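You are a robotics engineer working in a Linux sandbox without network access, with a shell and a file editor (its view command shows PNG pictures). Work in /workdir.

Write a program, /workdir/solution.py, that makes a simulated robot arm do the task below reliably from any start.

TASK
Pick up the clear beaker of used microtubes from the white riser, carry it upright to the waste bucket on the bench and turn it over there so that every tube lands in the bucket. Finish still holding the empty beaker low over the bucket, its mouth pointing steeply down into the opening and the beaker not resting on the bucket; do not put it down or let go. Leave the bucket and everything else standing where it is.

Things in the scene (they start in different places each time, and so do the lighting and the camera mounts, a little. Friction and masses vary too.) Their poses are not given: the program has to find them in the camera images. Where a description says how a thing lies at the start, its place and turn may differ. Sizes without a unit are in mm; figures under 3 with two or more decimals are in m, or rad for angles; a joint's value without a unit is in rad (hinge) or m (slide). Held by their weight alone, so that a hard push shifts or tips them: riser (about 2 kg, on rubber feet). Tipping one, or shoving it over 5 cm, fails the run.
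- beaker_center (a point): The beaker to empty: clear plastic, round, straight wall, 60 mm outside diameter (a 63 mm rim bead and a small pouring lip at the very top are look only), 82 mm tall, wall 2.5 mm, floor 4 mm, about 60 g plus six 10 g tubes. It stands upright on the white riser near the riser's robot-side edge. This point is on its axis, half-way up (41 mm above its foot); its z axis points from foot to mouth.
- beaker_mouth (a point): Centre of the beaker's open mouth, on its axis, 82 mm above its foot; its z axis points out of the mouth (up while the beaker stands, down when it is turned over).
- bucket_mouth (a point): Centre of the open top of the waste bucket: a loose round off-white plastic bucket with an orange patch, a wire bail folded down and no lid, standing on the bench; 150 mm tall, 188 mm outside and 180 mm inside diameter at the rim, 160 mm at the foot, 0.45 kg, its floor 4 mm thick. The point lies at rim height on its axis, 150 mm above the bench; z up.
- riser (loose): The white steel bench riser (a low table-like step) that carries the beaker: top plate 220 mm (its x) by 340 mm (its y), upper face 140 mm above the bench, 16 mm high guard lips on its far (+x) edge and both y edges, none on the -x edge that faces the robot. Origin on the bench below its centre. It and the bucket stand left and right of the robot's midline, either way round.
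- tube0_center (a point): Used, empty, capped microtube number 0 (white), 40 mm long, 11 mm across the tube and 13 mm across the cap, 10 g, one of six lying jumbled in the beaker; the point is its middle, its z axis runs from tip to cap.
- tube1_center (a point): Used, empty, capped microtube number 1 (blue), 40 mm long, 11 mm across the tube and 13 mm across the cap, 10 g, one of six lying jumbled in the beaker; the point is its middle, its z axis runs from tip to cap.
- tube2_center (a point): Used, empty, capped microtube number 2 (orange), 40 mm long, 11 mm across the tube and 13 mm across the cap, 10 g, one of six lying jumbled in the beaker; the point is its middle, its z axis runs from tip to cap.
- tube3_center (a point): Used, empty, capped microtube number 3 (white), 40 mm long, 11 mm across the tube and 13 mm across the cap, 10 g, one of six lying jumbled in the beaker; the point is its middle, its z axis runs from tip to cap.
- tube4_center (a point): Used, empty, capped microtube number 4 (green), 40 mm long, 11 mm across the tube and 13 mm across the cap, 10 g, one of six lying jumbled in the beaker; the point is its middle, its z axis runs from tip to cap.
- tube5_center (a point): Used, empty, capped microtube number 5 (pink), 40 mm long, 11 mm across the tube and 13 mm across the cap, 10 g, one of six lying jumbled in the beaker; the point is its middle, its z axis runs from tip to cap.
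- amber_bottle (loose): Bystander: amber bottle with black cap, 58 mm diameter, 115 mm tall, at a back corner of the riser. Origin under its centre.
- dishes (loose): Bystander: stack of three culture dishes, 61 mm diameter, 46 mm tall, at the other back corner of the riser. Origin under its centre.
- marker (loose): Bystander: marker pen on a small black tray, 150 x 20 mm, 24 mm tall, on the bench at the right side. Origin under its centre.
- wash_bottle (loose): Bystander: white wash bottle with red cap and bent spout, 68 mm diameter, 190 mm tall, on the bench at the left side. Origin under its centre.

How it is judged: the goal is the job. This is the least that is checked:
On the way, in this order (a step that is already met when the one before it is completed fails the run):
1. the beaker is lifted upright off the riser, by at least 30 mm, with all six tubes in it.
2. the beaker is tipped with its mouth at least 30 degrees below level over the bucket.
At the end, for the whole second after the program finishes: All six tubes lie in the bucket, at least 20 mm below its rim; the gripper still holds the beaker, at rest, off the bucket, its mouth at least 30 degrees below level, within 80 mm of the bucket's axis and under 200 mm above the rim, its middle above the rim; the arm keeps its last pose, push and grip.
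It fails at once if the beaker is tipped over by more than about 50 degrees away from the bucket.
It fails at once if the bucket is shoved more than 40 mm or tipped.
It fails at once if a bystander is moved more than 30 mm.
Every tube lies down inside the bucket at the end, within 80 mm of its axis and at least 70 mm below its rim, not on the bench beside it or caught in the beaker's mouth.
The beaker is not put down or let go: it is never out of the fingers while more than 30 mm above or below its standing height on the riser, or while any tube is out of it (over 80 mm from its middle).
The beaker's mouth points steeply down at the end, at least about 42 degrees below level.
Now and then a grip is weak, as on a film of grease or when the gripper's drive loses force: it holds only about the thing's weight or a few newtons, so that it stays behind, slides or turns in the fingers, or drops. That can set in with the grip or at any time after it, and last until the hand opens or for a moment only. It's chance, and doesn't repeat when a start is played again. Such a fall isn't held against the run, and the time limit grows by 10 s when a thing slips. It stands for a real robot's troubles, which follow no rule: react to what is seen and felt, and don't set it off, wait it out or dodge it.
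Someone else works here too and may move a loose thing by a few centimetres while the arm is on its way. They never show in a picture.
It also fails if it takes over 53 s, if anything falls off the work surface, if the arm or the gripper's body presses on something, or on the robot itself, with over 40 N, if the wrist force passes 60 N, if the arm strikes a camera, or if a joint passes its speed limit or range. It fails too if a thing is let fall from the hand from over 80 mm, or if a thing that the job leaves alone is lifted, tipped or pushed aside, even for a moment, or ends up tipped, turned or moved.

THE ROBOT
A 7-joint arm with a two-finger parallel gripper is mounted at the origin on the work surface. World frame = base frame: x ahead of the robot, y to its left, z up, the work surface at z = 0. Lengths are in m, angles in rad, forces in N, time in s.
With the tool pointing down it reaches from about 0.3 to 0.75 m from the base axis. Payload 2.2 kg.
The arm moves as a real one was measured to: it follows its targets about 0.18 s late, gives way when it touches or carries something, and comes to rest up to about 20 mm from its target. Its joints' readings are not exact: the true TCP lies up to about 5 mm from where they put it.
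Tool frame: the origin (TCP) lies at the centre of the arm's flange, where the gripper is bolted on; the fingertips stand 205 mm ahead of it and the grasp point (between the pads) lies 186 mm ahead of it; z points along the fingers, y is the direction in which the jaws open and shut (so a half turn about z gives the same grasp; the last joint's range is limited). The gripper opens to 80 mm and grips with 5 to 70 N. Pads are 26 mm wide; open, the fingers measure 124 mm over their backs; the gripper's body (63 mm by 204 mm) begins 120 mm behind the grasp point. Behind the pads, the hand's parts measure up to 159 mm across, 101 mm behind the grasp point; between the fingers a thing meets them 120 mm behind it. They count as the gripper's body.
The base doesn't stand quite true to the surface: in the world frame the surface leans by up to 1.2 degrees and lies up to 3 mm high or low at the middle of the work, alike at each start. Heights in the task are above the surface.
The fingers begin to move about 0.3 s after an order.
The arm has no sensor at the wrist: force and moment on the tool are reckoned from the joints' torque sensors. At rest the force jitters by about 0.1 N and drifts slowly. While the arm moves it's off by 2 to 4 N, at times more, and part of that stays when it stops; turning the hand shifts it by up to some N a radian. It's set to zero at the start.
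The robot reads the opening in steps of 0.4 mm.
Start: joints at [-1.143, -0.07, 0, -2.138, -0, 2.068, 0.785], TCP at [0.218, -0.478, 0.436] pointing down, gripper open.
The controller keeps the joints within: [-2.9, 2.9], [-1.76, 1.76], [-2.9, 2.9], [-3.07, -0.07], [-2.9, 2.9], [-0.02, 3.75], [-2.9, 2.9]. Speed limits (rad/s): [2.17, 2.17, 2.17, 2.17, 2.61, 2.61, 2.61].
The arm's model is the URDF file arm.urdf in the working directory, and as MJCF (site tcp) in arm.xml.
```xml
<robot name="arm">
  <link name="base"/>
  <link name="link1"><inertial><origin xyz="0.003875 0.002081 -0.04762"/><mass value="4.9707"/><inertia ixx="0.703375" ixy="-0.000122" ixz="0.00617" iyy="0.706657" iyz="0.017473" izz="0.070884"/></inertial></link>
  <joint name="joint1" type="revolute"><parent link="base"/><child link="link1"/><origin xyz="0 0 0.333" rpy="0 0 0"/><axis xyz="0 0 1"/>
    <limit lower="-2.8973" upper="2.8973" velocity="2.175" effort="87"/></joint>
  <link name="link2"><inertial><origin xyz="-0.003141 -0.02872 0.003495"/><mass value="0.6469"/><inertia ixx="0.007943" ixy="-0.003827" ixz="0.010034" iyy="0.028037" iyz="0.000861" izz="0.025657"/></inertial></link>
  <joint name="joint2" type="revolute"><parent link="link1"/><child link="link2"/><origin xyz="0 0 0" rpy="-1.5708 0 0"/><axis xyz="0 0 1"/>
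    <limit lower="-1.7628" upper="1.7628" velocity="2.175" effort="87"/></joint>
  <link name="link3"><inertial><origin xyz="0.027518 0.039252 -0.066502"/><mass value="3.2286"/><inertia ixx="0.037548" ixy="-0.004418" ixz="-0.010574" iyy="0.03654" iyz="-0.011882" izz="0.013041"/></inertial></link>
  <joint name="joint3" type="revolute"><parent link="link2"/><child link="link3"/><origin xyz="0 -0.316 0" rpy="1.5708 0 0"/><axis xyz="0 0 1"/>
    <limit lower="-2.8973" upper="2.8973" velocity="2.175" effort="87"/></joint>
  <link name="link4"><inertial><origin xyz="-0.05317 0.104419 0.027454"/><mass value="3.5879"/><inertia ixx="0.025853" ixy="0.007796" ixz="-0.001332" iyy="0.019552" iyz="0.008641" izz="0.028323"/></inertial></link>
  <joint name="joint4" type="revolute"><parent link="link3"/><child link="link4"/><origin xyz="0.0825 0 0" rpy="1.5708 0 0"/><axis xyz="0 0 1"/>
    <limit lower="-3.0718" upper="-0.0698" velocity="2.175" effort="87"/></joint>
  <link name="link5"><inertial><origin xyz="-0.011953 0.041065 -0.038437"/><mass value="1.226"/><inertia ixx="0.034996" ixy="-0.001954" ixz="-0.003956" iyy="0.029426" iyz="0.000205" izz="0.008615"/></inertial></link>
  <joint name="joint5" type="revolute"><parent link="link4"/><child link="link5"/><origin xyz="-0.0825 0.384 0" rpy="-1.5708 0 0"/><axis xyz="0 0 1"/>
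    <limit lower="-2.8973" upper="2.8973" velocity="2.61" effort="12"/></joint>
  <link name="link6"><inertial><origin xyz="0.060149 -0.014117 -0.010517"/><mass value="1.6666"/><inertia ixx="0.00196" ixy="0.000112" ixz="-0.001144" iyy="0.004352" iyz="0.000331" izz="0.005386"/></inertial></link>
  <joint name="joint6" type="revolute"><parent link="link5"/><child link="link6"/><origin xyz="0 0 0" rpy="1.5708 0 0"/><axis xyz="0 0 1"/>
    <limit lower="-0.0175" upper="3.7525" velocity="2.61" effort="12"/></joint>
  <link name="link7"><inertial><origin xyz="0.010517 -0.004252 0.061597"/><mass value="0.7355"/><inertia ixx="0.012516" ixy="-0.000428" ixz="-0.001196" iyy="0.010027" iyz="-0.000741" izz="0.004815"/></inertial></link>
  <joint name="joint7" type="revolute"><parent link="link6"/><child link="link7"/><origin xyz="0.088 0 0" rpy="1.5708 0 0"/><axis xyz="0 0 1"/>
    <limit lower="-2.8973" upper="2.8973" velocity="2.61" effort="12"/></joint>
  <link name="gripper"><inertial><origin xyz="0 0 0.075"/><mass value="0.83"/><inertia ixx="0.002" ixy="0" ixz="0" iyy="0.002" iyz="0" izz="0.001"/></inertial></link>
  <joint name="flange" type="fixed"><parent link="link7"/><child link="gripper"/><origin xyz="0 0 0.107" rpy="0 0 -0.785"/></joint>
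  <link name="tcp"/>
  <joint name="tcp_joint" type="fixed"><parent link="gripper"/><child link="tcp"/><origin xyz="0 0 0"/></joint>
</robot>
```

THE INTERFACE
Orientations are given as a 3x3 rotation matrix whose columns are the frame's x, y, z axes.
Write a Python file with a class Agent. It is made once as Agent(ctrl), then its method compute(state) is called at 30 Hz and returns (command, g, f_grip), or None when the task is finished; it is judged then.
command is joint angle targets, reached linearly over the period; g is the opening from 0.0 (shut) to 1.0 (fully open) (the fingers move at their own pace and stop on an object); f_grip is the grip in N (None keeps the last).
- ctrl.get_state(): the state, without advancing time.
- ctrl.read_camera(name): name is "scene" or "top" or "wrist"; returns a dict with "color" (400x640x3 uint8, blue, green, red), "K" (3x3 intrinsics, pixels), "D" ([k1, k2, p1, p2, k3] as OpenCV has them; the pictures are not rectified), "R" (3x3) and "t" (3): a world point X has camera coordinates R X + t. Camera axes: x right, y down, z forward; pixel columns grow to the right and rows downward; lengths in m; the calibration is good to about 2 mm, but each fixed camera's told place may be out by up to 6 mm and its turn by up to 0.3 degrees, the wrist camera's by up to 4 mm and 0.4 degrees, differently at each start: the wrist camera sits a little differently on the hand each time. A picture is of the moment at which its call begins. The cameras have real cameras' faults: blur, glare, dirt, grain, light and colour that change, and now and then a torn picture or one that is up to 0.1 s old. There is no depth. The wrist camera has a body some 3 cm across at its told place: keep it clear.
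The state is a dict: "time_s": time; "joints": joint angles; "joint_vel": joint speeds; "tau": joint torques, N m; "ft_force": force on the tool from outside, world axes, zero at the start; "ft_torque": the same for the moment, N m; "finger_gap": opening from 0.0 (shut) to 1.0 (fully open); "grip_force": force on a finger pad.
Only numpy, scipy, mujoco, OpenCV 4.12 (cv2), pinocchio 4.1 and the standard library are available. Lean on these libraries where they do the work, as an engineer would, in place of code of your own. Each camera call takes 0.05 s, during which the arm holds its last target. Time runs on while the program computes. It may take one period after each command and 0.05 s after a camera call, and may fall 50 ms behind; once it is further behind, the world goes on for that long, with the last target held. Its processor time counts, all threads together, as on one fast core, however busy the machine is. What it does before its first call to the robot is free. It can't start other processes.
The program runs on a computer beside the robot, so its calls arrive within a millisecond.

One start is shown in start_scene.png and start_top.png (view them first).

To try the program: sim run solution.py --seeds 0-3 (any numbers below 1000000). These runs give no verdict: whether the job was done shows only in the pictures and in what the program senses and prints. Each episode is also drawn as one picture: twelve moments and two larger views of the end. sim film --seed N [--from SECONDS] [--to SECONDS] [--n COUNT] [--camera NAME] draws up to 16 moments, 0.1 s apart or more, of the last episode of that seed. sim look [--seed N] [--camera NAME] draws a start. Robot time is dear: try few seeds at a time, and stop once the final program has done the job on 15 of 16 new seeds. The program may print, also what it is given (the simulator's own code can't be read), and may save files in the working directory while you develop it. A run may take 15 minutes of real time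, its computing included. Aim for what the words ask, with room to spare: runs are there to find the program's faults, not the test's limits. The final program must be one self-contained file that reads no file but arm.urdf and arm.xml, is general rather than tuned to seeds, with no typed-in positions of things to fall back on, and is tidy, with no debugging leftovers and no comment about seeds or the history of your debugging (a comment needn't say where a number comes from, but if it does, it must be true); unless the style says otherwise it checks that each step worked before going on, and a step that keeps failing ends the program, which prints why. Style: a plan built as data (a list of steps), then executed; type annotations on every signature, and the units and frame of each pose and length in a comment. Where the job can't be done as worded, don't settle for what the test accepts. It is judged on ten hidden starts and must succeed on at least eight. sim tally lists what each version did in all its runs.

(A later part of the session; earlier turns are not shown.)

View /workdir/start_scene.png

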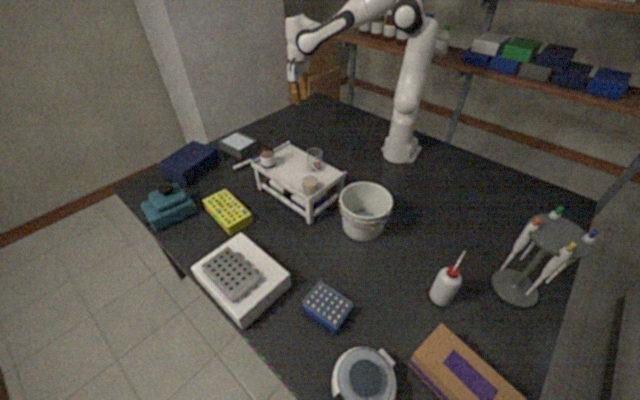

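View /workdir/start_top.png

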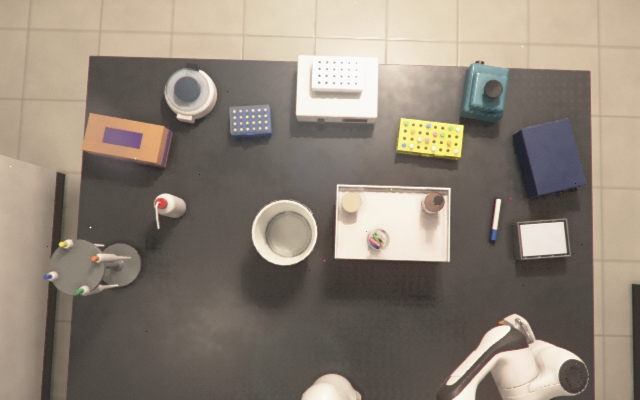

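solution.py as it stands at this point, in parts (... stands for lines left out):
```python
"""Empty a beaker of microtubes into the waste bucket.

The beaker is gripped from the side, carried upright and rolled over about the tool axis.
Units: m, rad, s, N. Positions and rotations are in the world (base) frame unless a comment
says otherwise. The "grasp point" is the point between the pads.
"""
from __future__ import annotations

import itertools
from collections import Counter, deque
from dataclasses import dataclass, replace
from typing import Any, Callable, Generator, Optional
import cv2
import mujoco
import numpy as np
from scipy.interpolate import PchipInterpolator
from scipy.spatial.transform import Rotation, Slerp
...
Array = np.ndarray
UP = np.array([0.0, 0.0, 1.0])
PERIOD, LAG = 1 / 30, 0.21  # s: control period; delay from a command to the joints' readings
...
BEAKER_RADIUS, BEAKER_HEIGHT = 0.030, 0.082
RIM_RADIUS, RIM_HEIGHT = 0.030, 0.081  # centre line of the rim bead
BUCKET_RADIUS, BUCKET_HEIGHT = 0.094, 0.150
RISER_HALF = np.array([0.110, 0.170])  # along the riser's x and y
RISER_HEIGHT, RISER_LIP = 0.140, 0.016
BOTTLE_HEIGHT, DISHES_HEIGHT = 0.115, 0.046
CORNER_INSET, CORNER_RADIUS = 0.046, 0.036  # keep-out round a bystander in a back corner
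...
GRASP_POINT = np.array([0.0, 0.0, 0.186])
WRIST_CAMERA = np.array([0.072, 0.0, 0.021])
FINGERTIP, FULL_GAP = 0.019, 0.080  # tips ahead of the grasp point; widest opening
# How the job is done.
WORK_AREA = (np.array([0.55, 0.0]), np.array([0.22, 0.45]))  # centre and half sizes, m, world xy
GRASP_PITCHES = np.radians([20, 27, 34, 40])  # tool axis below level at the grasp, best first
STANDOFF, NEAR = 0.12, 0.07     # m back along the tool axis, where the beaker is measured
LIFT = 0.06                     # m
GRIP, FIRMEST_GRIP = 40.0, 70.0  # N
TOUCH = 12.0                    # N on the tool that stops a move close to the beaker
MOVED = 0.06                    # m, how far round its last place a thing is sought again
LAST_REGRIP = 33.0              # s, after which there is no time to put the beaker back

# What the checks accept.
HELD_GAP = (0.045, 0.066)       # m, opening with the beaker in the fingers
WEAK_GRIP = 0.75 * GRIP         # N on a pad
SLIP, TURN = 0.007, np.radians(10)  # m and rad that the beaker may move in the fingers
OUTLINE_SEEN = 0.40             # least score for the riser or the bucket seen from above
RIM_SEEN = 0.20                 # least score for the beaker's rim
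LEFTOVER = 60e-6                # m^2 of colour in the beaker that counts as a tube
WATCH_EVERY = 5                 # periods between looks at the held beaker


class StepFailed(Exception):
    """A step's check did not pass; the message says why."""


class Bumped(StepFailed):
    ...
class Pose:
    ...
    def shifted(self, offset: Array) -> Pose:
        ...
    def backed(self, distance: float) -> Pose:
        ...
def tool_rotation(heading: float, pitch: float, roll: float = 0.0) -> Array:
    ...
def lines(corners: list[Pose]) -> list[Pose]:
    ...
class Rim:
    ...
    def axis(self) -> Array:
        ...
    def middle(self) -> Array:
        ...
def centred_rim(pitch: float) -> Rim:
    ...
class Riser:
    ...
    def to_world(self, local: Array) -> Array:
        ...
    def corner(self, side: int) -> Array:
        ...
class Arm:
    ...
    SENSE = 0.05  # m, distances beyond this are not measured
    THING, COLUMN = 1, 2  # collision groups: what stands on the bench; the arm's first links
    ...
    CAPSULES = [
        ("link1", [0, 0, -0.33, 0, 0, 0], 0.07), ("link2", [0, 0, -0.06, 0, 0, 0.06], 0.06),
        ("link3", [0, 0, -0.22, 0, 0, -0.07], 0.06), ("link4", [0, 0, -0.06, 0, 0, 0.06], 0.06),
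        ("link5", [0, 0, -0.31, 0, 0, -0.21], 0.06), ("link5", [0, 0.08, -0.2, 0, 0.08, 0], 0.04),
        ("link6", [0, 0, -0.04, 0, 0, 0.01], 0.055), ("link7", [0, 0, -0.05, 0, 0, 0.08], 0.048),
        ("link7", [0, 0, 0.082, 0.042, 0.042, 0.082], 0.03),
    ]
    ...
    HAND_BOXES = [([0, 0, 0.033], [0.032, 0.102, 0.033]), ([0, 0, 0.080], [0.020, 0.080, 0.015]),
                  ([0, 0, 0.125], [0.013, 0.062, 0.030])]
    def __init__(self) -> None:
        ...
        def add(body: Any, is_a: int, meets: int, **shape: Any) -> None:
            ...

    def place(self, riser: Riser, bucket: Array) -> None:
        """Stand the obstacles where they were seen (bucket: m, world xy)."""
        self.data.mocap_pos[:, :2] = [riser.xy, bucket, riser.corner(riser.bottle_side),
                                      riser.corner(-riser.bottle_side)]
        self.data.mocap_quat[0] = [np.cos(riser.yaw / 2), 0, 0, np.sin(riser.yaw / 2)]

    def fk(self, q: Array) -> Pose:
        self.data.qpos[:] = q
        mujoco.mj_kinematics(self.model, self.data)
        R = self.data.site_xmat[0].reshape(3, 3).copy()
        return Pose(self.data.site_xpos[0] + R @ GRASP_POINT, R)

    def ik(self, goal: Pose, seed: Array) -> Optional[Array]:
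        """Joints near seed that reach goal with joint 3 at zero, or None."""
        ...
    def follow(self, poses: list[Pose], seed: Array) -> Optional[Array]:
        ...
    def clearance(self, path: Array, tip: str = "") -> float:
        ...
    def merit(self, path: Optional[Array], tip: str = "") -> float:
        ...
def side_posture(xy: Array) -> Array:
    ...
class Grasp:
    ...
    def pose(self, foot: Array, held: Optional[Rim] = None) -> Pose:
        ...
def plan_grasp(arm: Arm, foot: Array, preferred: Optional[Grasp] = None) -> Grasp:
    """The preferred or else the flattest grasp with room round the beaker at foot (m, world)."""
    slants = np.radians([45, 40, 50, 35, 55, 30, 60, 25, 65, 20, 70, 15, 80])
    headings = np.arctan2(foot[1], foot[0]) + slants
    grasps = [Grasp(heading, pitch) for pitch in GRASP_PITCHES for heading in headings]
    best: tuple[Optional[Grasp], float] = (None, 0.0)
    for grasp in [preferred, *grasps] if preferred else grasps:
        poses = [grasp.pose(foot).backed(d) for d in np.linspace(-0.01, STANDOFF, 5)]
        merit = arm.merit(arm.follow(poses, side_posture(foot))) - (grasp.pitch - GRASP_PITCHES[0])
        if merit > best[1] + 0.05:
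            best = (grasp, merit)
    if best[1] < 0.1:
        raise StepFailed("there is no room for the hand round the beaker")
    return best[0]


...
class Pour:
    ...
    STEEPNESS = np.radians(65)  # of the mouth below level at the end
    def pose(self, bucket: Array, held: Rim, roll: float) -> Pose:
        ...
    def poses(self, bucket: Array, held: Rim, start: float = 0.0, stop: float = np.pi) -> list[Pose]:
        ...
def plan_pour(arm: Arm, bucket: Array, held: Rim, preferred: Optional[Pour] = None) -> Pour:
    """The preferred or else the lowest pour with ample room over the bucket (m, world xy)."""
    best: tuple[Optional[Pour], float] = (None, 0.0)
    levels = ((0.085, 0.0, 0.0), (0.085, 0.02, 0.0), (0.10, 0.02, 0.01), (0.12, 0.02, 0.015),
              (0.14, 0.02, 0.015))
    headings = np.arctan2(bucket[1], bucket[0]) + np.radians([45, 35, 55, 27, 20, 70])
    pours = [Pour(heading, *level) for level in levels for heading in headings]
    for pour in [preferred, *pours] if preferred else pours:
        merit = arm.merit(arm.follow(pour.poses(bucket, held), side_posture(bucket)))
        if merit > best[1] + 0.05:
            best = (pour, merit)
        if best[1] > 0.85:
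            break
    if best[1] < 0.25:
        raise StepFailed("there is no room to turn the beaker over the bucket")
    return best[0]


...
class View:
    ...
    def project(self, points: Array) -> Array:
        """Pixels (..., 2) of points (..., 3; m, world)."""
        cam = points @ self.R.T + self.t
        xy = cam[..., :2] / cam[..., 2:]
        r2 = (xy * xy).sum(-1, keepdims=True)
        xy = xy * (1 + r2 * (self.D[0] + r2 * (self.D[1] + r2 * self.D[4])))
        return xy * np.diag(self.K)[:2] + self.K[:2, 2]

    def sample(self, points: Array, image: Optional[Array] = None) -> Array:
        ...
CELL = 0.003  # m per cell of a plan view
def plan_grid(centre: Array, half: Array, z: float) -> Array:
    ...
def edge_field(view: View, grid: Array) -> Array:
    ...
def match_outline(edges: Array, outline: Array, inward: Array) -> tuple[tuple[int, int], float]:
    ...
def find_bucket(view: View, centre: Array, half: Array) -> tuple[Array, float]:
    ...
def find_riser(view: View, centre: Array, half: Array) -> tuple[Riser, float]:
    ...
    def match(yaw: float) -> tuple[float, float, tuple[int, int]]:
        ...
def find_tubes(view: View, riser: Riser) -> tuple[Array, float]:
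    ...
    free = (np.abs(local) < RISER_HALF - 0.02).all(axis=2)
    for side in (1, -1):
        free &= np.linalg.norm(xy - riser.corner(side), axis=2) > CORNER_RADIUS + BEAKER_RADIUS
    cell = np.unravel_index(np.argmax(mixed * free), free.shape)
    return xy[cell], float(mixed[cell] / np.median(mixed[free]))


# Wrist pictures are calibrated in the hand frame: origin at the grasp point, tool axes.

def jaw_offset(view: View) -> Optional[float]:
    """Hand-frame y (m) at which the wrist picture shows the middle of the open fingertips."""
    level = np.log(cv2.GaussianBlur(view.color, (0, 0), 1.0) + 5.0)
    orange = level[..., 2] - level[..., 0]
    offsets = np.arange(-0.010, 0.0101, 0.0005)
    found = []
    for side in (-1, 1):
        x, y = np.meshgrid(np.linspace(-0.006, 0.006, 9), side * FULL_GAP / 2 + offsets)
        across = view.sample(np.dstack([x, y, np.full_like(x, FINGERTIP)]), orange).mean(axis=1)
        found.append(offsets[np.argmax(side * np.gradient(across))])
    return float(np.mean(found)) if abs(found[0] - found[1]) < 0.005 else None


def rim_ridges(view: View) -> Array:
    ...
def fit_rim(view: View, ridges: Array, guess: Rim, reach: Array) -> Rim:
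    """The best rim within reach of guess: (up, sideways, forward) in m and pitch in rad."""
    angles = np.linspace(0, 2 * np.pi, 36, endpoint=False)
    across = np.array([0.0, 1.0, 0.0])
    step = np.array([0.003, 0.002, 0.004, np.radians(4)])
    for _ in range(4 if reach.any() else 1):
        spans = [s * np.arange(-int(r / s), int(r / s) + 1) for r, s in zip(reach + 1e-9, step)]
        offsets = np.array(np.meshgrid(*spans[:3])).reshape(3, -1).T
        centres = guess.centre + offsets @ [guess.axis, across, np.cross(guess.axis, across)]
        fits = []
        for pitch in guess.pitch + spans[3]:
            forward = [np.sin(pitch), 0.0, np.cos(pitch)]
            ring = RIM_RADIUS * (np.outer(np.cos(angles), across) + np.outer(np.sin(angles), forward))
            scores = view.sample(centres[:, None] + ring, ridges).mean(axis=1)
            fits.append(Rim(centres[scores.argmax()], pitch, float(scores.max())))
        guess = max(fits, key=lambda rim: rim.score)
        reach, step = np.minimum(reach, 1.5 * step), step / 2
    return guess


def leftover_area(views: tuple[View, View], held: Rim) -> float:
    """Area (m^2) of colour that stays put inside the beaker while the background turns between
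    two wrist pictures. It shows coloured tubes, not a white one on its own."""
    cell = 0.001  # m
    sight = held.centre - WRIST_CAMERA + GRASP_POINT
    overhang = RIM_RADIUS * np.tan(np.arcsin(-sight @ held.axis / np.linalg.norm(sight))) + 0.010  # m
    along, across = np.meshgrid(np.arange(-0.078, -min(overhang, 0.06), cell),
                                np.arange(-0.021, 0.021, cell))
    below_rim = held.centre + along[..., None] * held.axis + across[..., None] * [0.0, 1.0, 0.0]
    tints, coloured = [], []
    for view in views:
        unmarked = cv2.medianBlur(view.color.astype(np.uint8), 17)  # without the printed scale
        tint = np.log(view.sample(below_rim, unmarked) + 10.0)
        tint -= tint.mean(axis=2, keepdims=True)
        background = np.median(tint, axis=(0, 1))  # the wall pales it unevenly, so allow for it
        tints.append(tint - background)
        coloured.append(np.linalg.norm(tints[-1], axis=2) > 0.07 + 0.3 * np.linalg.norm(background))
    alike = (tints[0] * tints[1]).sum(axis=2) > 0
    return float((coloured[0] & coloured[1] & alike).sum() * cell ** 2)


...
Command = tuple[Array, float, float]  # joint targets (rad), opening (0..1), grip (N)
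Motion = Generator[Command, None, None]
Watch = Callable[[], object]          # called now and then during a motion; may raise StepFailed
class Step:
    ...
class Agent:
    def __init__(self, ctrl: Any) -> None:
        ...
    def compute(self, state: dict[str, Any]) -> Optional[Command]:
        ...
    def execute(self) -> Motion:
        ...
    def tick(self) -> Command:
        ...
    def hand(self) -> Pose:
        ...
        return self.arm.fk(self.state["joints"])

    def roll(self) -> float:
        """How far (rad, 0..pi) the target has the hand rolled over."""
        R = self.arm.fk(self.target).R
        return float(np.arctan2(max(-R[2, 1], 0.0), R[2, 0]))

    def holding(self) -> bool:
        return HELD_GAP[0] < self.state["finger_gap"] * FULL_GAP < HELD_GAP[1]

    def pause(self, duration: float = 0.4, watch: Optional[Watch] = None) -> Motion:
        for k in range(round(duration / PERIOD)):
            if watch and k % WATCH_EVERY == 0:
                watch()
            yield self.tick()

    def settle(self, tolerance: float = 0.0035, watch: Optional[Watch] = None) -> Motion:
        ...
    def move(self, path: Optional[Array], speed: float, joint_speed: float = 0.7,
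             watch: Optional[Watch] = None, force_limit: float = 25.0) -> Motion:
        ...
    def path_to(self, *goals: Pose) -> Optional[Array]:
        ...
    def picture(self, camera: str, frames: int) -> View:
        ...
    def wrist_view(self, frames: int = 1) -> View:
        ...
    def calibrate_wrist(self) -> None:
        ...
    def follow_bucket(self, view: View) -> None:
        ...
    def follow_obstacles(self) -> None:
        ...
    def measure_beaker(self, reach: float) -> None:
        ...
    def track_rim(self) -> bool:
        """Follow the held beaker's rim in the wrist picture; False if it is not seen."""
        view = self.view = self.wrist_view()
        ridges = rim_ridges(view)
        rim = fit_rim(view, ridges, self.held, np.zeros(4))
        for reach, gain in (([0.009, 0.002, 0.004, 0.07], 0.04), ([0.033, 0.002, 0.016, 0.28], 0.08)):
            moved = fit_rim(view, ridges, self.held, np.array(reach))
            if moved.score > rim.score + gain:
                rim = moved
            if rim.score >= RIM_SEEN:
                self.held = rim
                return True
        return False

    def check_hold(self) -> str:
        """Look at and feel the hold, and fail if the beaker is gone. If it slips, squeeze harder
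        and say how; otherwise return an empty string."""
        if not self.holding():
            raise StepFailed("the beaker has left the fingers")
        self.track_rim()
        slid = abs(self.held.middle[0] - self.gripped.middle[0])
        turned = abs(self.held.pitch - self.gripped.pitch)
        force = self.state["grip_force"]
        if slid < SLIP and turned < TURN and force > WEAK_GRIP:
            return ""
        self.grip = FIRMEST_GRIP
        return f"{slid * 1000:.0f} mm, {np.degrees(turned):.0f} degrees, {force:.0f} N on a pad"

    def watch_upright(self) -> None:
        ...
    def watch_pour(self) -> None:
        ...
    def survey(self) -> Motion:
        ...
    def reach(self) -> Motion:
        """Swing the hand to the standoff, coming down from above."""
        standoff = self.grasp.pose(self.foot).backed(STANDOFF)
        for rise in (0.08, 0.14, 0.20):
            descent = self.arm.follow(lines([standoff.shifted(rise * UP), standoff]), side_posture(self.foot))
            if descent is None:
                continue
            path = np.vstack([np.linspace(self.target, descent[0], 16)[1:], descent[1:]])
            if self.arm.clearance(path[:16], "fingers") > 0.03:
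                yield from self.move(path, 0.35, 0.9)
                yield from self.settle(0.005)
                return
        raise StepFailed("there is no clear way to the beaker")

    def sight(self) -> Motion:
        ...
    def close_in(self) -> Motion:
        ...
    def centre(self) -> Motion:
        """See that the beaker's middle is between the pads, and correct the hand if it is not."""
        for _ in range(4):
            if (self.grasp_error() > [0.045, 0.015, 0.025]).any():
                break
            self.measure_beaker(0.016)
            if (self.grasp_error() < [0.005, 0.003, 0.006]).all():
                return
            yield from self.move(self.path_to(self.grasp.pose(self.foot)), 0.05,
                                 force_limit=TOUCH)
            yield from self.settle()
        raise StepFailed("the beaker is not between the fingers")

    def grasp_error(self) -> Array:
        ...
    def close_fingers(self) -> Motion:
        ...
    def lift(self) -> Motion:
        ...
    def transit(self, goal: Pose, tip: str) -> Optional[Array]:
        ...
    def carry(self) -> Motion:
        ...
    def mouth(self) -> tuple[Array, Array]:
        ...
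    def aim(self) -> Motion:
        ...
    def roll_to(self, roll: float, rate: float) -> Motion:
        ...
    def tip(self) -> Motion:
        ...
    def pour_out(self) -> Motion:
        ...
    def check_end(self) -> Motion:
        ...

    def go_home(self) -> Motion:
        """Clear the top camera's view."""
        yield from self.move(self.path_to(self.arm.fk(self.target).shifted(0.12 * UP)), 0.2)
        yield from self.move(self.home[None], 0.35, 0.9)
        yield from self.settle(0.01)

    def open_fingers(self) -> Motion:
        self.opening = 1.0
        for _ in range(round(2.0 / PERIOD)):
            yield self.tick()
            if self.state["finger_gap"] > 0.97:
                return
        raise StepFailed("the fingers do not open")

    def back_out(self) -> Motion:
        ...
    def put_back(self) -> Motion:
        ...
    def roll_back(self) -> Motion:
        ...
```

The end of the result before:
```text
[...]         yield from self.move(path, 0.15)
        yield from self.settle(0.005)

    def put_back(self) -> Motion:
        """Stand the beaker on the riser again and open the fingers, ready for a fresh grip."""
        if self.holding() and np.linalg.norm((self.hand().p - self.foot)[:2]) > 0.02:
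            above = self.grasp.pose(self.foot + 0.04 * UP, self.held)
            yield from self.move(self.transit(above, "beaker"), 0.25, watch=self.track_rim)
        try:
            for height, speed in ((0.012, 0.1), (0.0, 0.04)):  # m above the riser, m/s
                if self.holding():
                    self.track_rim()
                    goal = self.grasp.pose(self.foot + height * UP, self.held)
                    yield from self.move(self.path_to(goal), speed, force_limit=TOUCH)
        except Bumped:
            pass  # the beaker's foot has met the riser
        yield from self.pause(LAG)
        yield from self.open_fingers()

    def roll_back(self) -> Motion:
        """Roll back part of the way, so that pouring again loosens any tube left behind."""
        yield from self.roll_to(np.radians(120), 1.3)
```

```bash
cd /workdir; python - <<'E'
s=open('solution.py').read()
def rep(a,b):
    global s
    assert s.count(a)==1,a
    s=s.replace(a,b)
rep('''says otherwise. The "grasp point" is the point between the pads.
''','''says otherwise. The tool frame has its origin on the flange; the hand frame has the same axes
and its origin at the grasp point, between the pads.
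''')
rep("WATCH_EVERY = 5                 # periods between looks at the held beaker\n","")
rep("MOVED = 0.06 ","WATCH_EVERY = 5                 # periods between looks at the held beaker\nMOVED = 0.06 ")
rep('''        self.grip = FIRMEST_GRIP
        return f"{slid * 1000:.0f} mm, {np.degrees(turned):.0f} degrees, {force:.0f} N on a pad"
''','''        slip = f"{slid * 1000:.0f} mm, {np.degrees(turned):.0f} degrees, {force:.0f} N on a pad"
        if self.grip < FIRMEST_GRIP:
            print(f"{self.state['time_s']:.1f} s: the grip gives ({slip}); squeezing harder")
            self.grip = FIRMEST_GRIP
        return slip
''')
rep("# Wrist pictures are calibrated in the hand frame: origin at the grasp point, tool axes.\n","# Wrist pictures are calibrated in the hand frame, which stands in for the world in their View.\n")
rep('''    slants = np.radians([45, 40, 50, 35, 55, 30, 60, 25, 65, 20, 70, 15, 80])
''','''    slants = np.radians([45, 40, 50, 35, 55, 30, 60, 25, 65, 20, 70, 15, 80])  # left of radial
''')
rep("for rise in (0.08, 0.14, 0.20):","for rise in (0.08, 0.14, 0.20):  # m above the standoff")
rep('''            descent = self.arm.follow(lines([standoff.shifted(rise * UP), standoff]), side_posture(self.foot))
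''','''            poses = lines([standoff.shifted(rise * UP), standoff])
            descent = self.arm.follow(poses, side_posture(self.foot))
''')
rep("> [0.045, 0.015, 0.025]).any():","> [0.045, 0.015, 0.025]).any():  # m, too far to correct in place")
rep("< [0.005, 0.003, 0.006]).all():","< [0.005, 0.003, 0.006]).all():  # m")
rep("        for reach, gain in (([0.009","        # A near search, then a wide one; a new place must beat the old one's score by gain.\n        for reach, gain in (([0.009")
rep('''    def fk(self, q: Array) -> Pose:
''','''    def fk(self, q: Array) -> Pose:
        """The hand's pose for joints q (rad)."""
''')
rep('''    def holding(self) -> bool:
''','''    def holding(self) -> bool:
        """Whether the fingers stand a beaker's width apart."""
''')
rep('''    def open_fingers(self) -> Motion:
''','''    def open_fingers(self) -> Motion:
        """Let go of the standing beaker."""
''')
rep('''        for k in range(round(duration / PERIOD)):
''','''        """Hold the target for duration (s)."""
        for k in range(round(duration / PERIOD)):
''')
rep("    levels = ((0.085","    # Height, rise and shift, m.\n    levels = ((0.085")
rep('''    step = np.array([0.003, 0.002, 0.004, np.radians(4)])
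''','''    step = np.array([0.003, 0.002, 0.004, np.radians(4)])  # as reach; halved on each pass
''')
rep("    offsets = np.arange(-0.010, 0.0101, 0.0005)\n","    offsets = np.arange(-0.010, 0.0101, 0.0005)  # m, hand-frame y\n")
rep("    sight = held.centre - WRIST_CAMERA + GRASP_POINT\n","    sight = held.centre + GRASP_POINT - WRIST_CAMERA  # m, camera to rim, hand frame\n    # The near side of the rim covers this much (m) of the inside.\n")
rep("+ 0.010  # m\n","+ 0.010\n")
rep('''        """Pixels (..., 2) of points (..., 3; m, world)."""''','''        """Pixels (..., 2) of points (..., 3; m, world), with the lens's radial distortion."""''')
open('solution.py','w').write(s)
E
awk 'length>110' solution.py; sed -n 305,445p solution.py; sed -n 505,690p solution.py
```

```bash
cd /workdir; sim run solution.py --seeds 100-107
```

```text
            if np.linalg.norm(self.hand().p - goal) < tolerance and np.abs(self.state["joint_vel"]).max() < 0.04:
    def pose(self, bucket: Array, held: Rim, roll: float) -> Pose:
        """The hand at roll (rad, 0..pi), with the mouth over the bucket's axis (m, world xy)."""
        late = np.clip(roll / (np.pi / 2) - 1, 0, 1) ** 2
        end_pitch = np.clip(np.pi / 2 - self.STEEPNESS - held.pitch, *np.radians([-10, 20]))
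        R = tool_rotation(self.heading, (1 - late) * held.pitch + late * end_pitch, roll)
        left = np.array([-np.sin(self.heading), np.cos(self.heading)])
        xy = bucket + self.shift * left - (R @ (held.centre + 0.010 * held.axis))[:2]
        z = BUCKET_HEIGHT + self.height + (1 - late) * self.rise - min((R @ held.middle)[2], 0.0)
        return Pose(np.array([*xy, z]), R)

    def poses(self, bucket: Array, held: Rim, start: float = 0.0, stop: float = np.pi) -> list[Pose]:
        """The hand's poses from roll start to roll stop (rad)."""
        return [self.pose(bucket, held, roll) for roll in np.linspace(start, stop, 13)]


def plan_pour(arm: Arm, bucket: Array, held: Rim, preferred: Optional[Pour] = None) -> Pour:
    """The preferred or else the lowest pour with ample room over the bucket (m, world xy)."""
    best: tuple[Optional[Pour], float] = (None, 0.0)
    # Height, rise and shift, m.
    levels = ((0.085, 0.0, 0.0), (0.085, 0.02, 0.0), (0.10, 0.02, 0.01), (0.12, 0.02, 0.015),
              (0.14, 0.02, 0.015))
    headings = np.arctan2(bucket[1], bucket[0]) + np.radians([45, 35, 55, 27, 20, 70])
    pours = [Pour(heading, *level) for level in levels for heading in headings]
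    for pour in [preferred, *pours] if preferred else pours:
        merit = arm.merit(arm.follow(pour.poses(bucket, held), side_posture(bucket)))
        if merit > best[1] + 0.05:
            best = (pour, merit)
        if best[1] > 0.85:
            break
    if best[1] < 0.25:
        raise StepFailed("there is no room to turn the beaker over the bucket")
    return best[0]


# ------------------------------------------------------------------ seeing

@dataclass
class View:
    """A picture with its calibration: a world point X is at R X + t (m) in the camera frame."""
    color: Array
    K: Array
    D: Array
    R: Array
    t: Array

    def project(self, points: Array) -> Array:
        """Pixels (..., 2) of points (..., 3; m, world), with the lens's radial distortion."""
        cam = points @ self.R.T + self.t
        xy = cam[..., :2] / cam[..., 2:]
        r2 = (xy * xy).sum(-1, keepdims=True)
        xy = xy * (1 + r2 * (self.D[0] + r2 * (self.D[1] + r2 * self.D[4])))
        return xy * np.diag(self.K)[:2] + self.K[:2, 2]

    def sample(self, points: Array, image: Optional[Array] = None) -> Array:
        """The picture, or an image made from it, at a grid of points (n, m, 3; m, world)."""
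        uv = self.project(points).astype(np.float32)
        image = self.color if image is None else image
        return cv2.remap(image, uv, None, cv2.INTER_LINEAR, borderMode=cv2.BORDER_REPLICATE)


CELL = 0.003  # m per cell of a plan view


def plan_grid(centre: Array, half: Array, z: float) -> Array:
    """Level grid of points (m, world) at height z that reaches half (m) from centre in x and y."""
    axes = [c + CELL * np.arange(-round(h / CELL), round(h / CELL) + 1) for c, h in zip(centre, half)]
    x, y = np.meshgrid(*axes, indexing="ij")
    return np.dstack([x, y, np.full_like(x, z)])


def edge_field(view: View, grid: Array) -> Array:
    """Direction of rising brightness on a plan grid (x, y parts); length 1 on any clear edge."""
    level = np.log(view.sample(grid).min(axis=2) + 10.0)
    level = cv2.GaussianBlur(level, (0, 0), 1.0)
    slope = np.dstack(np.gradient(level))
    return (slope / (np.linalg.norm(slope, axis=2, keepdims=True) + 0.04)).astype(np.float32)


def match_outline(edges: Array, outline: Array, inward: Array) -> tuple[tuple[int, int], float]:
    """Best cell and score (up to 1) for a bright shape given by outline points (m) and normals."""
    cells = np.round(outline / CELL).astype(int)
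    reach = np.abs(cells).max(axis=0)
    kernel = np.zeros((*(2 * reach + 1), 2), np.float32)
    np.add.at(kernel, tuple((cells + reach).T), inward / len(inward))
    score = sum(cv2.filter2D(edges[..., k], -1, kernel[..., k], borderType=cv2.BORDER_CONSTANT)
                for k in range(2))
    _, peak, _, (column, row) = cv2.minMaxLoc(score)
    return (row, column), peak


def find_bucket(view: View, centre: Array, half: Array) -> tuple[Array, float]:
    """The bucket's axis (m, world xy) within half (m) of centre, and the match's score."""
    grid = plan_grid(centre, half + BUCKET_RADIUS, BUCKET_HEIGHT)
    angles = np.linspace(0, 2 * np.pi, 180, endpoint=False)
    outward = np.c_[np.cos(angles), np.sin(angles)]
    cell, score = match_outline(edge_field(view, grid), (BUCKET_RADIUS + 0.003) * outward, -outward)
    return grid[cell][:2], score


def find_riser(view: View, centre: Array, half: Array) -> tuple[Riser, float]:
    """The riser within half (m) of centre (m, world xy), and the match's score."""
    grid = plan_grid(centre, half + RISER_HALF[1], RISER_HEIGHT + RISER_LIP / 2)
    edges = edge_field(view, grid)
    along = np.linspace(-1, 1, 80)[:, None]
    normals = np.array([[1, 0], [-1, 0], [0, 1], [0, -1]])
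    outline = np.vstack([(n + along * n[::-1]) * (RISER_HALF + 0.002) for n in normals])
    inward = -np.repeat(normals, len(along), axis=0)

    def match(yaw: float) -> tuple[float, float, tuple[int, int]]:
        turn = Riser(np.zeros(2), yaw, 1).to_world
        cell, score = match_outline(edges, turn(outline), turn(inward))
        return score, yaw, cell

    _, yaw, _ = max(match(yaw) for yaw in np.radians(np.arange(-42, 43, 3)))
    score, yaw, cell = max(match(yaw + step) for step in np.radians([-2, -1, 0, 1, 2]))
    riser = Riser(grid[cell][:2], yaw, 1)
    shade = [view.sample(plan_grid(riser.corner(side), np.full(2, 0.015), RISER_HEIGHT + 0.08)).mean()
             for side in (1, -1)]
    riser.bottle_side = 1 if shade[0] < shade[1] else -1
    return riser, score


def find_tubes(view: View, riser: Riser) -> tuple[Array, float]:
    """The patch of mixed colours on the riser (m, world xy), and how far it stands out."""
    local = plan_grid(np.zeros(2), RISER_HALF - 0.008, 0.0)[..., :2]
    xy = riser.to_world(local)
    plate = np.log(view.sample(np.dstack([xy, np.full(xy.shape[:2], RISER_HEIGHT + 0.02)])) + 10.0)
    detail = cv2.GaussianBlur(plate, (0, 0), 1.0) - cv2.GaussianBlur(plate, (0, 0), 3.0)
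    green = np.abs(detail[..., 1] - (detail[..., 0] + detail[..., 2]) / 2)
    mixed = cv2.GaussianBlur(green + 0.2 * np.abs(detail.mean(axis=2)), (0, 0), 4.0)
    free = (np.abs(local) < RISER_HALF - 0.02).all(axis=2)
    for side in (1, -1):
        free &= np.linalg.norm(xy - riser.corner(side), axis=2) > CORNER_RADIUS + BEAKER_RADIUS
    cell = np.unravel_index(np.argmax(mixed * free), free.shape)
    return xy[cell], float(mixed[cell] / np.median(mixed[free]))


# Wrist pictures are calibrated in the hand frame, which stands in for the world in their View.

def jaw_offset(view: View) -> Optional[float]:
    """Hand-frame y (m) at which the wrist picture shows the middle of the open fingertips."""
        tints.append(tint - background)
        coloured.append(np.linalg.norm(tints[-1], axis=2) > 0.07 + 0.3 * np.linalg.norm(background))
    alike = (tints[0] * tints[1]).sum(axis=2) > 0
    return float((coloured[0] & coloured[1] & alike).sum() * cell ** 2)


# ------------------------------------------------------------------ the job

Command = tuple[Array, float, float]  # joint targets (rad), opening (0..1), grip (N)
Motion = Generator[Command, None, None]
Watch = Callable[[], object]          # called now and then during a motion; may raise StepFailed


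@dataclass(frozen=True)
class Step:
    name: str
    act: Callable[[], Motion]      # does the step and checks it; raises StepFailed
    recover: Callable[[], Motion]  # run after a failure
    resume: str                    # the step to go on from after recovering
    tries: int = 5
    until: float = np.inf          # s, after which there is no time to try it again


class Agent:
    def __init__(self, ctrl: Any) -> None:
        self.ctrl = ctrl
        self.arm = Arm()
        self.state: dict[str, Any] = ctrl.get_state()
        self.home: Array = self.state["joints"].copy()   # rad
        self.target: Array = self.home.copy()            # rad, where the joints should be
        self.trim: Array = np.zeros(7)                   # rad, added to overcome friction and sag
        self.history: deque[tuple[float, Array]] = deque(maxlen=15)  # time (s) and target (rad)
        self.opening, self.grip = 1.0, GRIP
        self.mount: Optional[tuple[Array, Array]] = None  # wrist camera's R and t (m), hand frame
        self.riser: Riser
        self.bucket: Array    # its axis, m, world xy
        self.foot: Array      # the standing beaker's foot, m, world
        self.grasp: Grasp
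        self.pour: Pour
        self.gripped: Optional[Rim] = None  # the rim when the fingers had closed
        self.held: Optional[Rim] = None     # the rim as last seen in the fingers
        self.view: View                     # the wrist picture it was last sought in
        self.mid_pour: View                 # a wrist picture from before the end of the roll
        self.doubts = 0                     # checks in a row that found the hold amiss
        self.plan = [
            Step("survey", self.survey, recover=self.pause, resume="survey"),
            Step("reach", self.reach, recover=self.go_home, resume="survey"),
            Step("sight", self.sight, recover=self.go_home, resume="survey"),
            Step("close in", self.close_in, recover=self.back_out, resume="sight"),
            Step("centre", self.centre, recover=self.back_out, resume="sight"),
            Step("grip", self.close_fingers, recover=self.open_fingers, resume="centre"),
            Step("lift", self.lift, recover=self.put_back, resume="centre"),
            Step("carry", self.carry, recover=self.put_back, resume="centre"),
            Step("aim", self.aim, recover=self.pause, resume="aim"),
            Step("tip", self.tip, recover=self.pause, resume="aim"),
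            Step("aim again", self.aim, recover=self.pause, resume="aim again"),
            Step("pour", self.pour_out, recover=self.pause, resume="aim again"),
            Step("check", self.check_end, recover=self.roll_back, resume="aim again", tries=3, until=44.0),
        ]
        self.job = self.execute()

    def compute(self, state: dict[str, Any]) -> Optional[Command]:
        self.state = state
        return next(self.job, None)

    def execute(self) -> Motion:
        """Run the plan; a step that keeps failing, or a failed recovery, ends the program."""
        names = [step.name for step in self.plan]
        failures: Counter[str] = Counter()
        index = 0
        while index < len(self.plan):
            step = self.plan[index]
            try:
                yield from step.act()
                index += 1
            except StepFailed as problem:
                failures[step.name] += 1
                print(f"{self.state['time_s']:.1f} s: step '{step.name}' failed: {problem}")
                try:
                    if failures[step.name] >= step.tries or self.state["time_s"] > step.until:
                        raise StepFailed(f"no tries or no time left for step '{step.name}': {problem}")
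                    yield from step.recover()
                except StepFailed as reason:
                    print(f"Giving up: {reason}")
                    return
                index = names.index(step.resume)
        print("Done: the beaker looks empty and is held mouth-down over the bucket.")

    # -------------------------------------------------------------- moving

    def tick(self) -> Command:
        """One period's command: the target, plus feedback on the error against the lagged target."""
        now = self.state["time_s"]
        self.history.append((now, self.target))
        times, targets = zip(*self.history)
        due = np.array([np.interp(now - LAG, times, joint) for joint in np.transpose(targets)])
        error = np.clip(due - self.state["joints"], -0.02, 0.02)
        self.trim = np.clip(self.trim + 3.0 * PERIOD * error, -0.05, 0.05)
        joints = np.clip(self.target + self.trim + 0.5 * error, self.arm.low + 0.02, self.arm.high - 0.02)
        return joints, self.opening, self.grip

    def hand(self) -> Pose:
        """Where the joints' readings put the hand."""
        return self.arm.fk(self.state["joints"])

    def roll(self) -> float:
        """How far (rad, 0..pi) the target has the hand rolled over."""
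        R = self.arm.fk(self.target).R
        return float(np.arctan2(max(-R[2, 1], 0.0), R[2, 0]))

    def holding(self) -> bool:
        """Whether the fingers stand a beaker's width apart."""
        return HELD_GAP[0] < self.state["finger_gap"] * FULL_GAP < HELD_GAP[1]

    def pause(self, duration: float = 0.4, watch: Optional[Watch] = None) -> Motion:
        """Hold the target for duration (s)."""
        for k in range(round(duration / PERIOD)):
            if watch and k % WATCH_EVERY == 0:
                watch()
            yield self.tick()

    def settle(self, tolerance: float = 0.0035, watch: Optional[Watch] = None) -> Motion:
        """Wait, for a limited time, until the hand rests within tolerance (m) of its target."""
        goal = self.arm.fk(self.target).p
        for _ in range(8):
            yield from self.pause(WATCH_EVERY * PERIOD, watch)
            if np.linalg.norm(self.hand().p - goal) < tolerance and np.abs(self.state["joint_vel"]).max() < 0.04:
                return

    def move(self, path: Optional[Array], speed: float, joint_speed: float = 0.7,
             watch: Optional[Watch] = None, force_limit: float = 25.0) -> Motion:
        """Run smoothly through a joint path at a mean speed (m/s) and joint speed (rad/s) at most.
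        Stops and fails if the force on the tool changes by more than force_limit (N)."""
        if path is None:
            raise StepFailed("the way is out of the arm's reach")
        knots = np.vstack([self.target, path])
        travel = np.linalg.norm(np.diff([self.arm.fk(q).p for q in knots], axis=0), axis=1)
        spans = np.maximum(travel / speed, np.abs(np.diff(knots, axis=0)).max(axis=1) / joint_speed)
        times = np.r_[0.0, np.cumsum(spans + 1e-4)]
        curve = PchipInterpolator(times / times[-1], knots)
        force = self.state["ft_force"]
        for k, phase in enumerate(np.linspace(0, np.pi, round((times[-1] + 0.35) / PERIOD) + 1)[1:]):
            push = np.linalg.norm(self.state["ft_force"] - force)
            if push > force_limit:
                self.target, self.trim = self.state["joints"].copy(), np.zeros(7)
                self.history.clear()
                raise Bumped(f"the hand met a force of {push:.0f} N")
            if watch and k % WATCH_EVERY == 0:
                watch()
            self.target = curve((1 - np.cos(phase)) / 2)
            yield self.tick()

    def path_to(self, *goals: Pose) -> Optional[Array]:
        """Joint path from the present target along straight lines through goals."""
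        return self.arm.follow(lines([self.arm.fk(self.target), *goals]), self.target)

    # -------------------------------------------------------------- looking

    def picture(self, camera: str, frames: int) -> View:
        """The median of some frames, which removes grain and a torn frame."""
        shots = [self.ctrl.read_camera(camera) for _ in range(frames)]
        stack = [shot["color"] for shot in shots]
        color = np.median(stack, axis=0) if frames > 1 else stack[0]
        return View(color.astype(np.float32), *(np.asarray(shots[-1][key]) for key in "KDRt"))

    def wrist_view(self, frames: int = 1) -> View:
        """A wrist picture calibrated in the hand frame."""
        return replace(self.picture("wrist", frames), R=self.mount[0], t=self.mount[1])

    def calibrate_wrist(self) -> None:
        """Take the camera's told place on the resting hand, corrected by the fingertips it sees."""
        view, hand = self.picture("wrist", 3), self.hand()
        R, t = view.R @ hand.R, view.R @ hand.p + view.t
        offset = jaw_offset(replace(view, R=R, t=t))
        self.mount = (R, t + R[:, 1] * (offset or 0.0))

    def follow_bucket(self, view: View) -> None:
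        """Find the bucket again, as someone may have moved it; a hidden one keeps its last place."""
        bucket, score = find_bucket(view, self.bucket, np.full(2, MOVED))
        if score > OUTLINE_SEEN:
            self.bucket = bucket
        self.arm.place(self.riser, self.bucket)

    def follow_obstacles(self) -> None:
        """Find the riser and the bucket again."""
        view = self.picture("top", 3)
```

```text
seed 100: ran (24.2 s, 0.65 s of it while the program computed)
  peaks (forces smoothed over 0.04 s; joint_speed as a share of its limit): {'wrist_N': 1.93, 'joint_speed': 0.49}
  printed:
    Done: the beaker looks empty and is held mouth-down over the bucket.
seed 101: ran (21.74 s, 0.68 s of it while the program computed)
  peaks (forces smoothed over 0.04 s; joint_speed as a share of its limit): {'wrist_N': 1.81, 'joint_speed': 0.48}
  printed:
    Done: the beaker looks empty and is held mouth-down over the bucket.
seed 102: ran (22.05 s, 0.63 s of it while the program computed)
  peaks (forces smoothed over 0.04 s; joint_speed as a share of its limit): {'wrist_N': 1.87, 'joint_speed': 0.48}
  printed:
    Done: the beaker looks empty and is held mouth-down over the bucket.
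seed 103: ran (26.02 s, 0.65 s of it while the program computed)
  peaks (forces smoothed over 0.04 s; joint_speed as a share of its limit): {'wrist_N': 2.15, 'joint_speed': 0.48}
  printed:
    8.8 s: step 'grip' failed: the fingers hold 58 mm with 3 N
    Done: the beaker looks empty and is held mouth-down over the bucket.
seed 104: ran (42.26 s, 2.56 s of it while the program computed)
  peaks (forces smoothed over 0.04 s; joint_speed as a share of its limit): {'wrist_N': 1.65, 'joint_speed': 0.48}
  printed:
    4.7 s: step 'sight' failed: the wrist camera sees no upright beaker there
    13.6 s: step 'sight' failed: the wrist camera sees no upright beaker there
    22.6 s: step 'sight' failed: the wrist camera sees no upright beaker there
    31.5 s: step 'sight' failed: the wrist camera sees no upright beaker there
    40.5 s: step 'sight' failed: the wrist camera sees no upright beaker there
    Giving up: no tries or no time left for step 'sight': the wrist camera sees no upright beaker there
seed 105: ran (21.68 s, 0.68 s of it while the program computed)
  peaks (forces smoothed over 0.04 s; joint_speed as a share of its limit): {'wrist_N': 1.71, 'joint_speed': 0.48}
  printed:
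    11.7 s: the grip gives (0 mm, 0 degrees, 30 N on a pad); squeezing harder
    Done: the beaker looks empty and is held mouth-down over the bucket.
seed 106: ran (22.89 s, 0.62 s of it while the program computed)
  peaks (forces smoothed over 0.04 s; joint_speed as a share of its limit): {'wrist_N': 2.02, 'joint_speed': 0.48}
  printed:
    Done: the beaker looks empty and is held mouth-down over the bucket.
seed 107: ran (22.47 s, 0.67 s of it while the program computed)
  peaks (forces smoothed over 0.04 s; joint_speed as a share of its limit): {'wrist_N': 1.94, 'joint_speed': 0.48}
  printed:
    Done: the beaker looks empty and is held mouth-down over the bucket.
seed 100 drawn, picture: /workdir/pics/film_37_100.png
seed 101 drawn, picture: /workdir/pics/film_37_101.png
seed 102 drawn, picture: /workdir/pics/film_37_102.png
seed 103 drawn, picture: /workdir/pics/film_37_103.png
seed 104 drawn, picture: /workdir/pics/film_37_104.png
seed 105 drawn, picture: /workdir/pics/film_37_105.png
seed 106 drawn, picture: /workdir/pics/film_37_106.png
seed 107 drawn, picture: /workdir/pics/film_37_107.png
8 run
```

View /workdir/pics/film_37_104.png

```bash
cd /workdir; cat > dev/stop.py <<'E'

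_B2=Agent
class Agent(_B2):
    def __init__(s,c):
        super().__init__(c); s.plan=[replace(p,tries=1) for p in s.plan[:3]]
E
cat solution.py dev/tail.py dev/stop.py > dev/short.py; sim run dev/short.py --seeds 104
```

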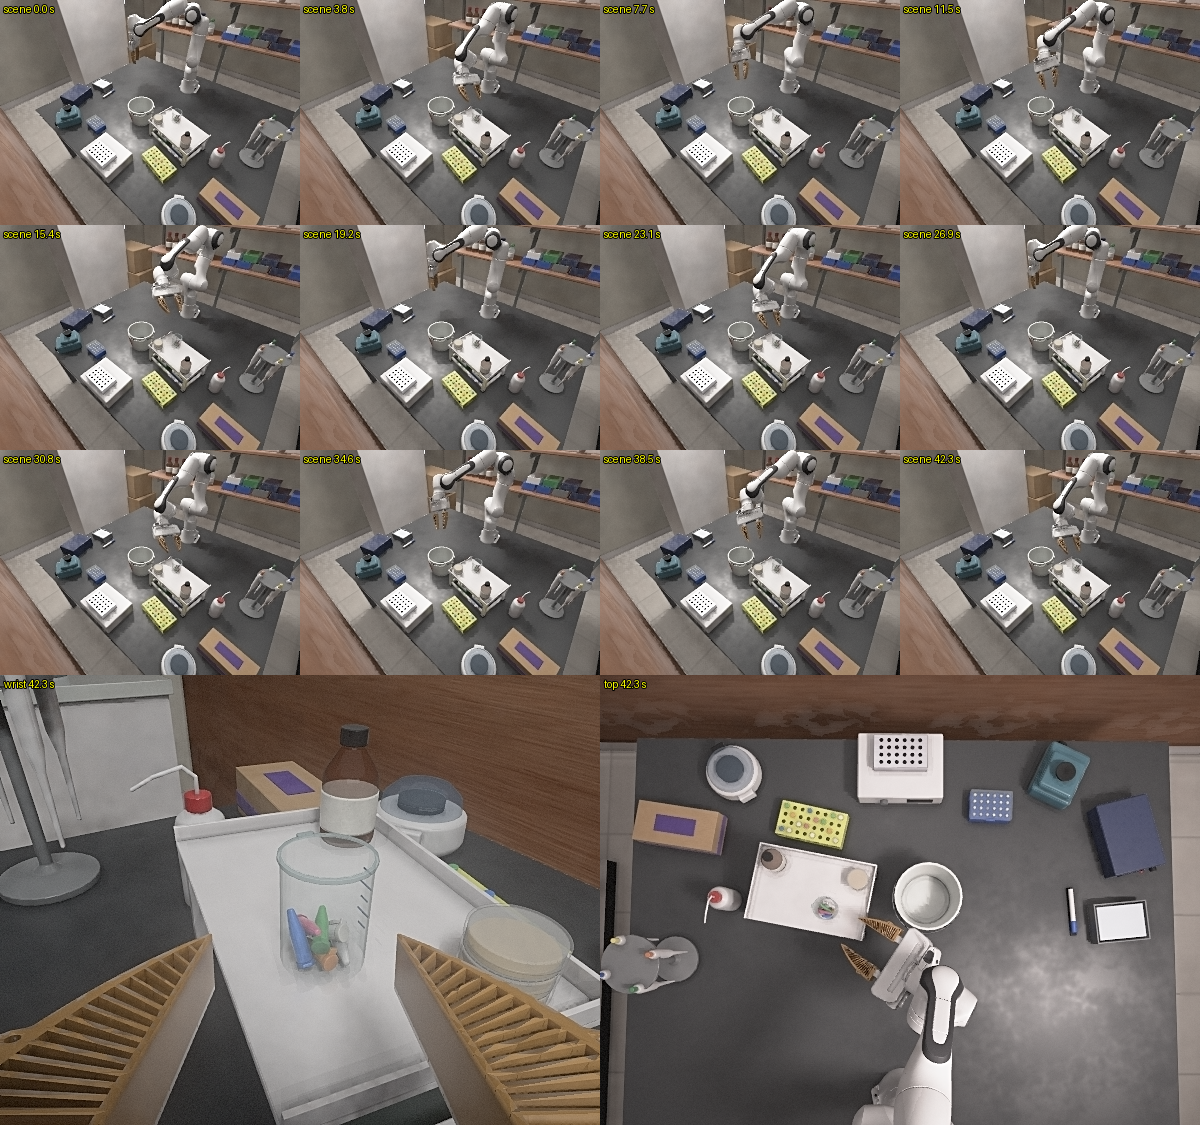

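```text
seed 104: ran (6.45 s, 0.55 s of it while the program computed)
  peaks (forces smoothed over 0.04 s; joint_speed as a share of its limit): {'wrist_N': 1.64, 'joint_speed': 0.48}
  printed:
      0.7 survey (([0.538, 0.223, 0.14 ]), ([ 0.583, -0.069]), ([58., 20.]))
    4.7 s: step 'sight' failed: the wrist camera sees no upright beaker there
    Giving up: no tries or no time left for step 'sight': the wrist camera sees no upright beaker there
    data/r_222942815.pkl
seed 104 drawn, picture: /workdir/pics/film_38_104.png
1 run
```

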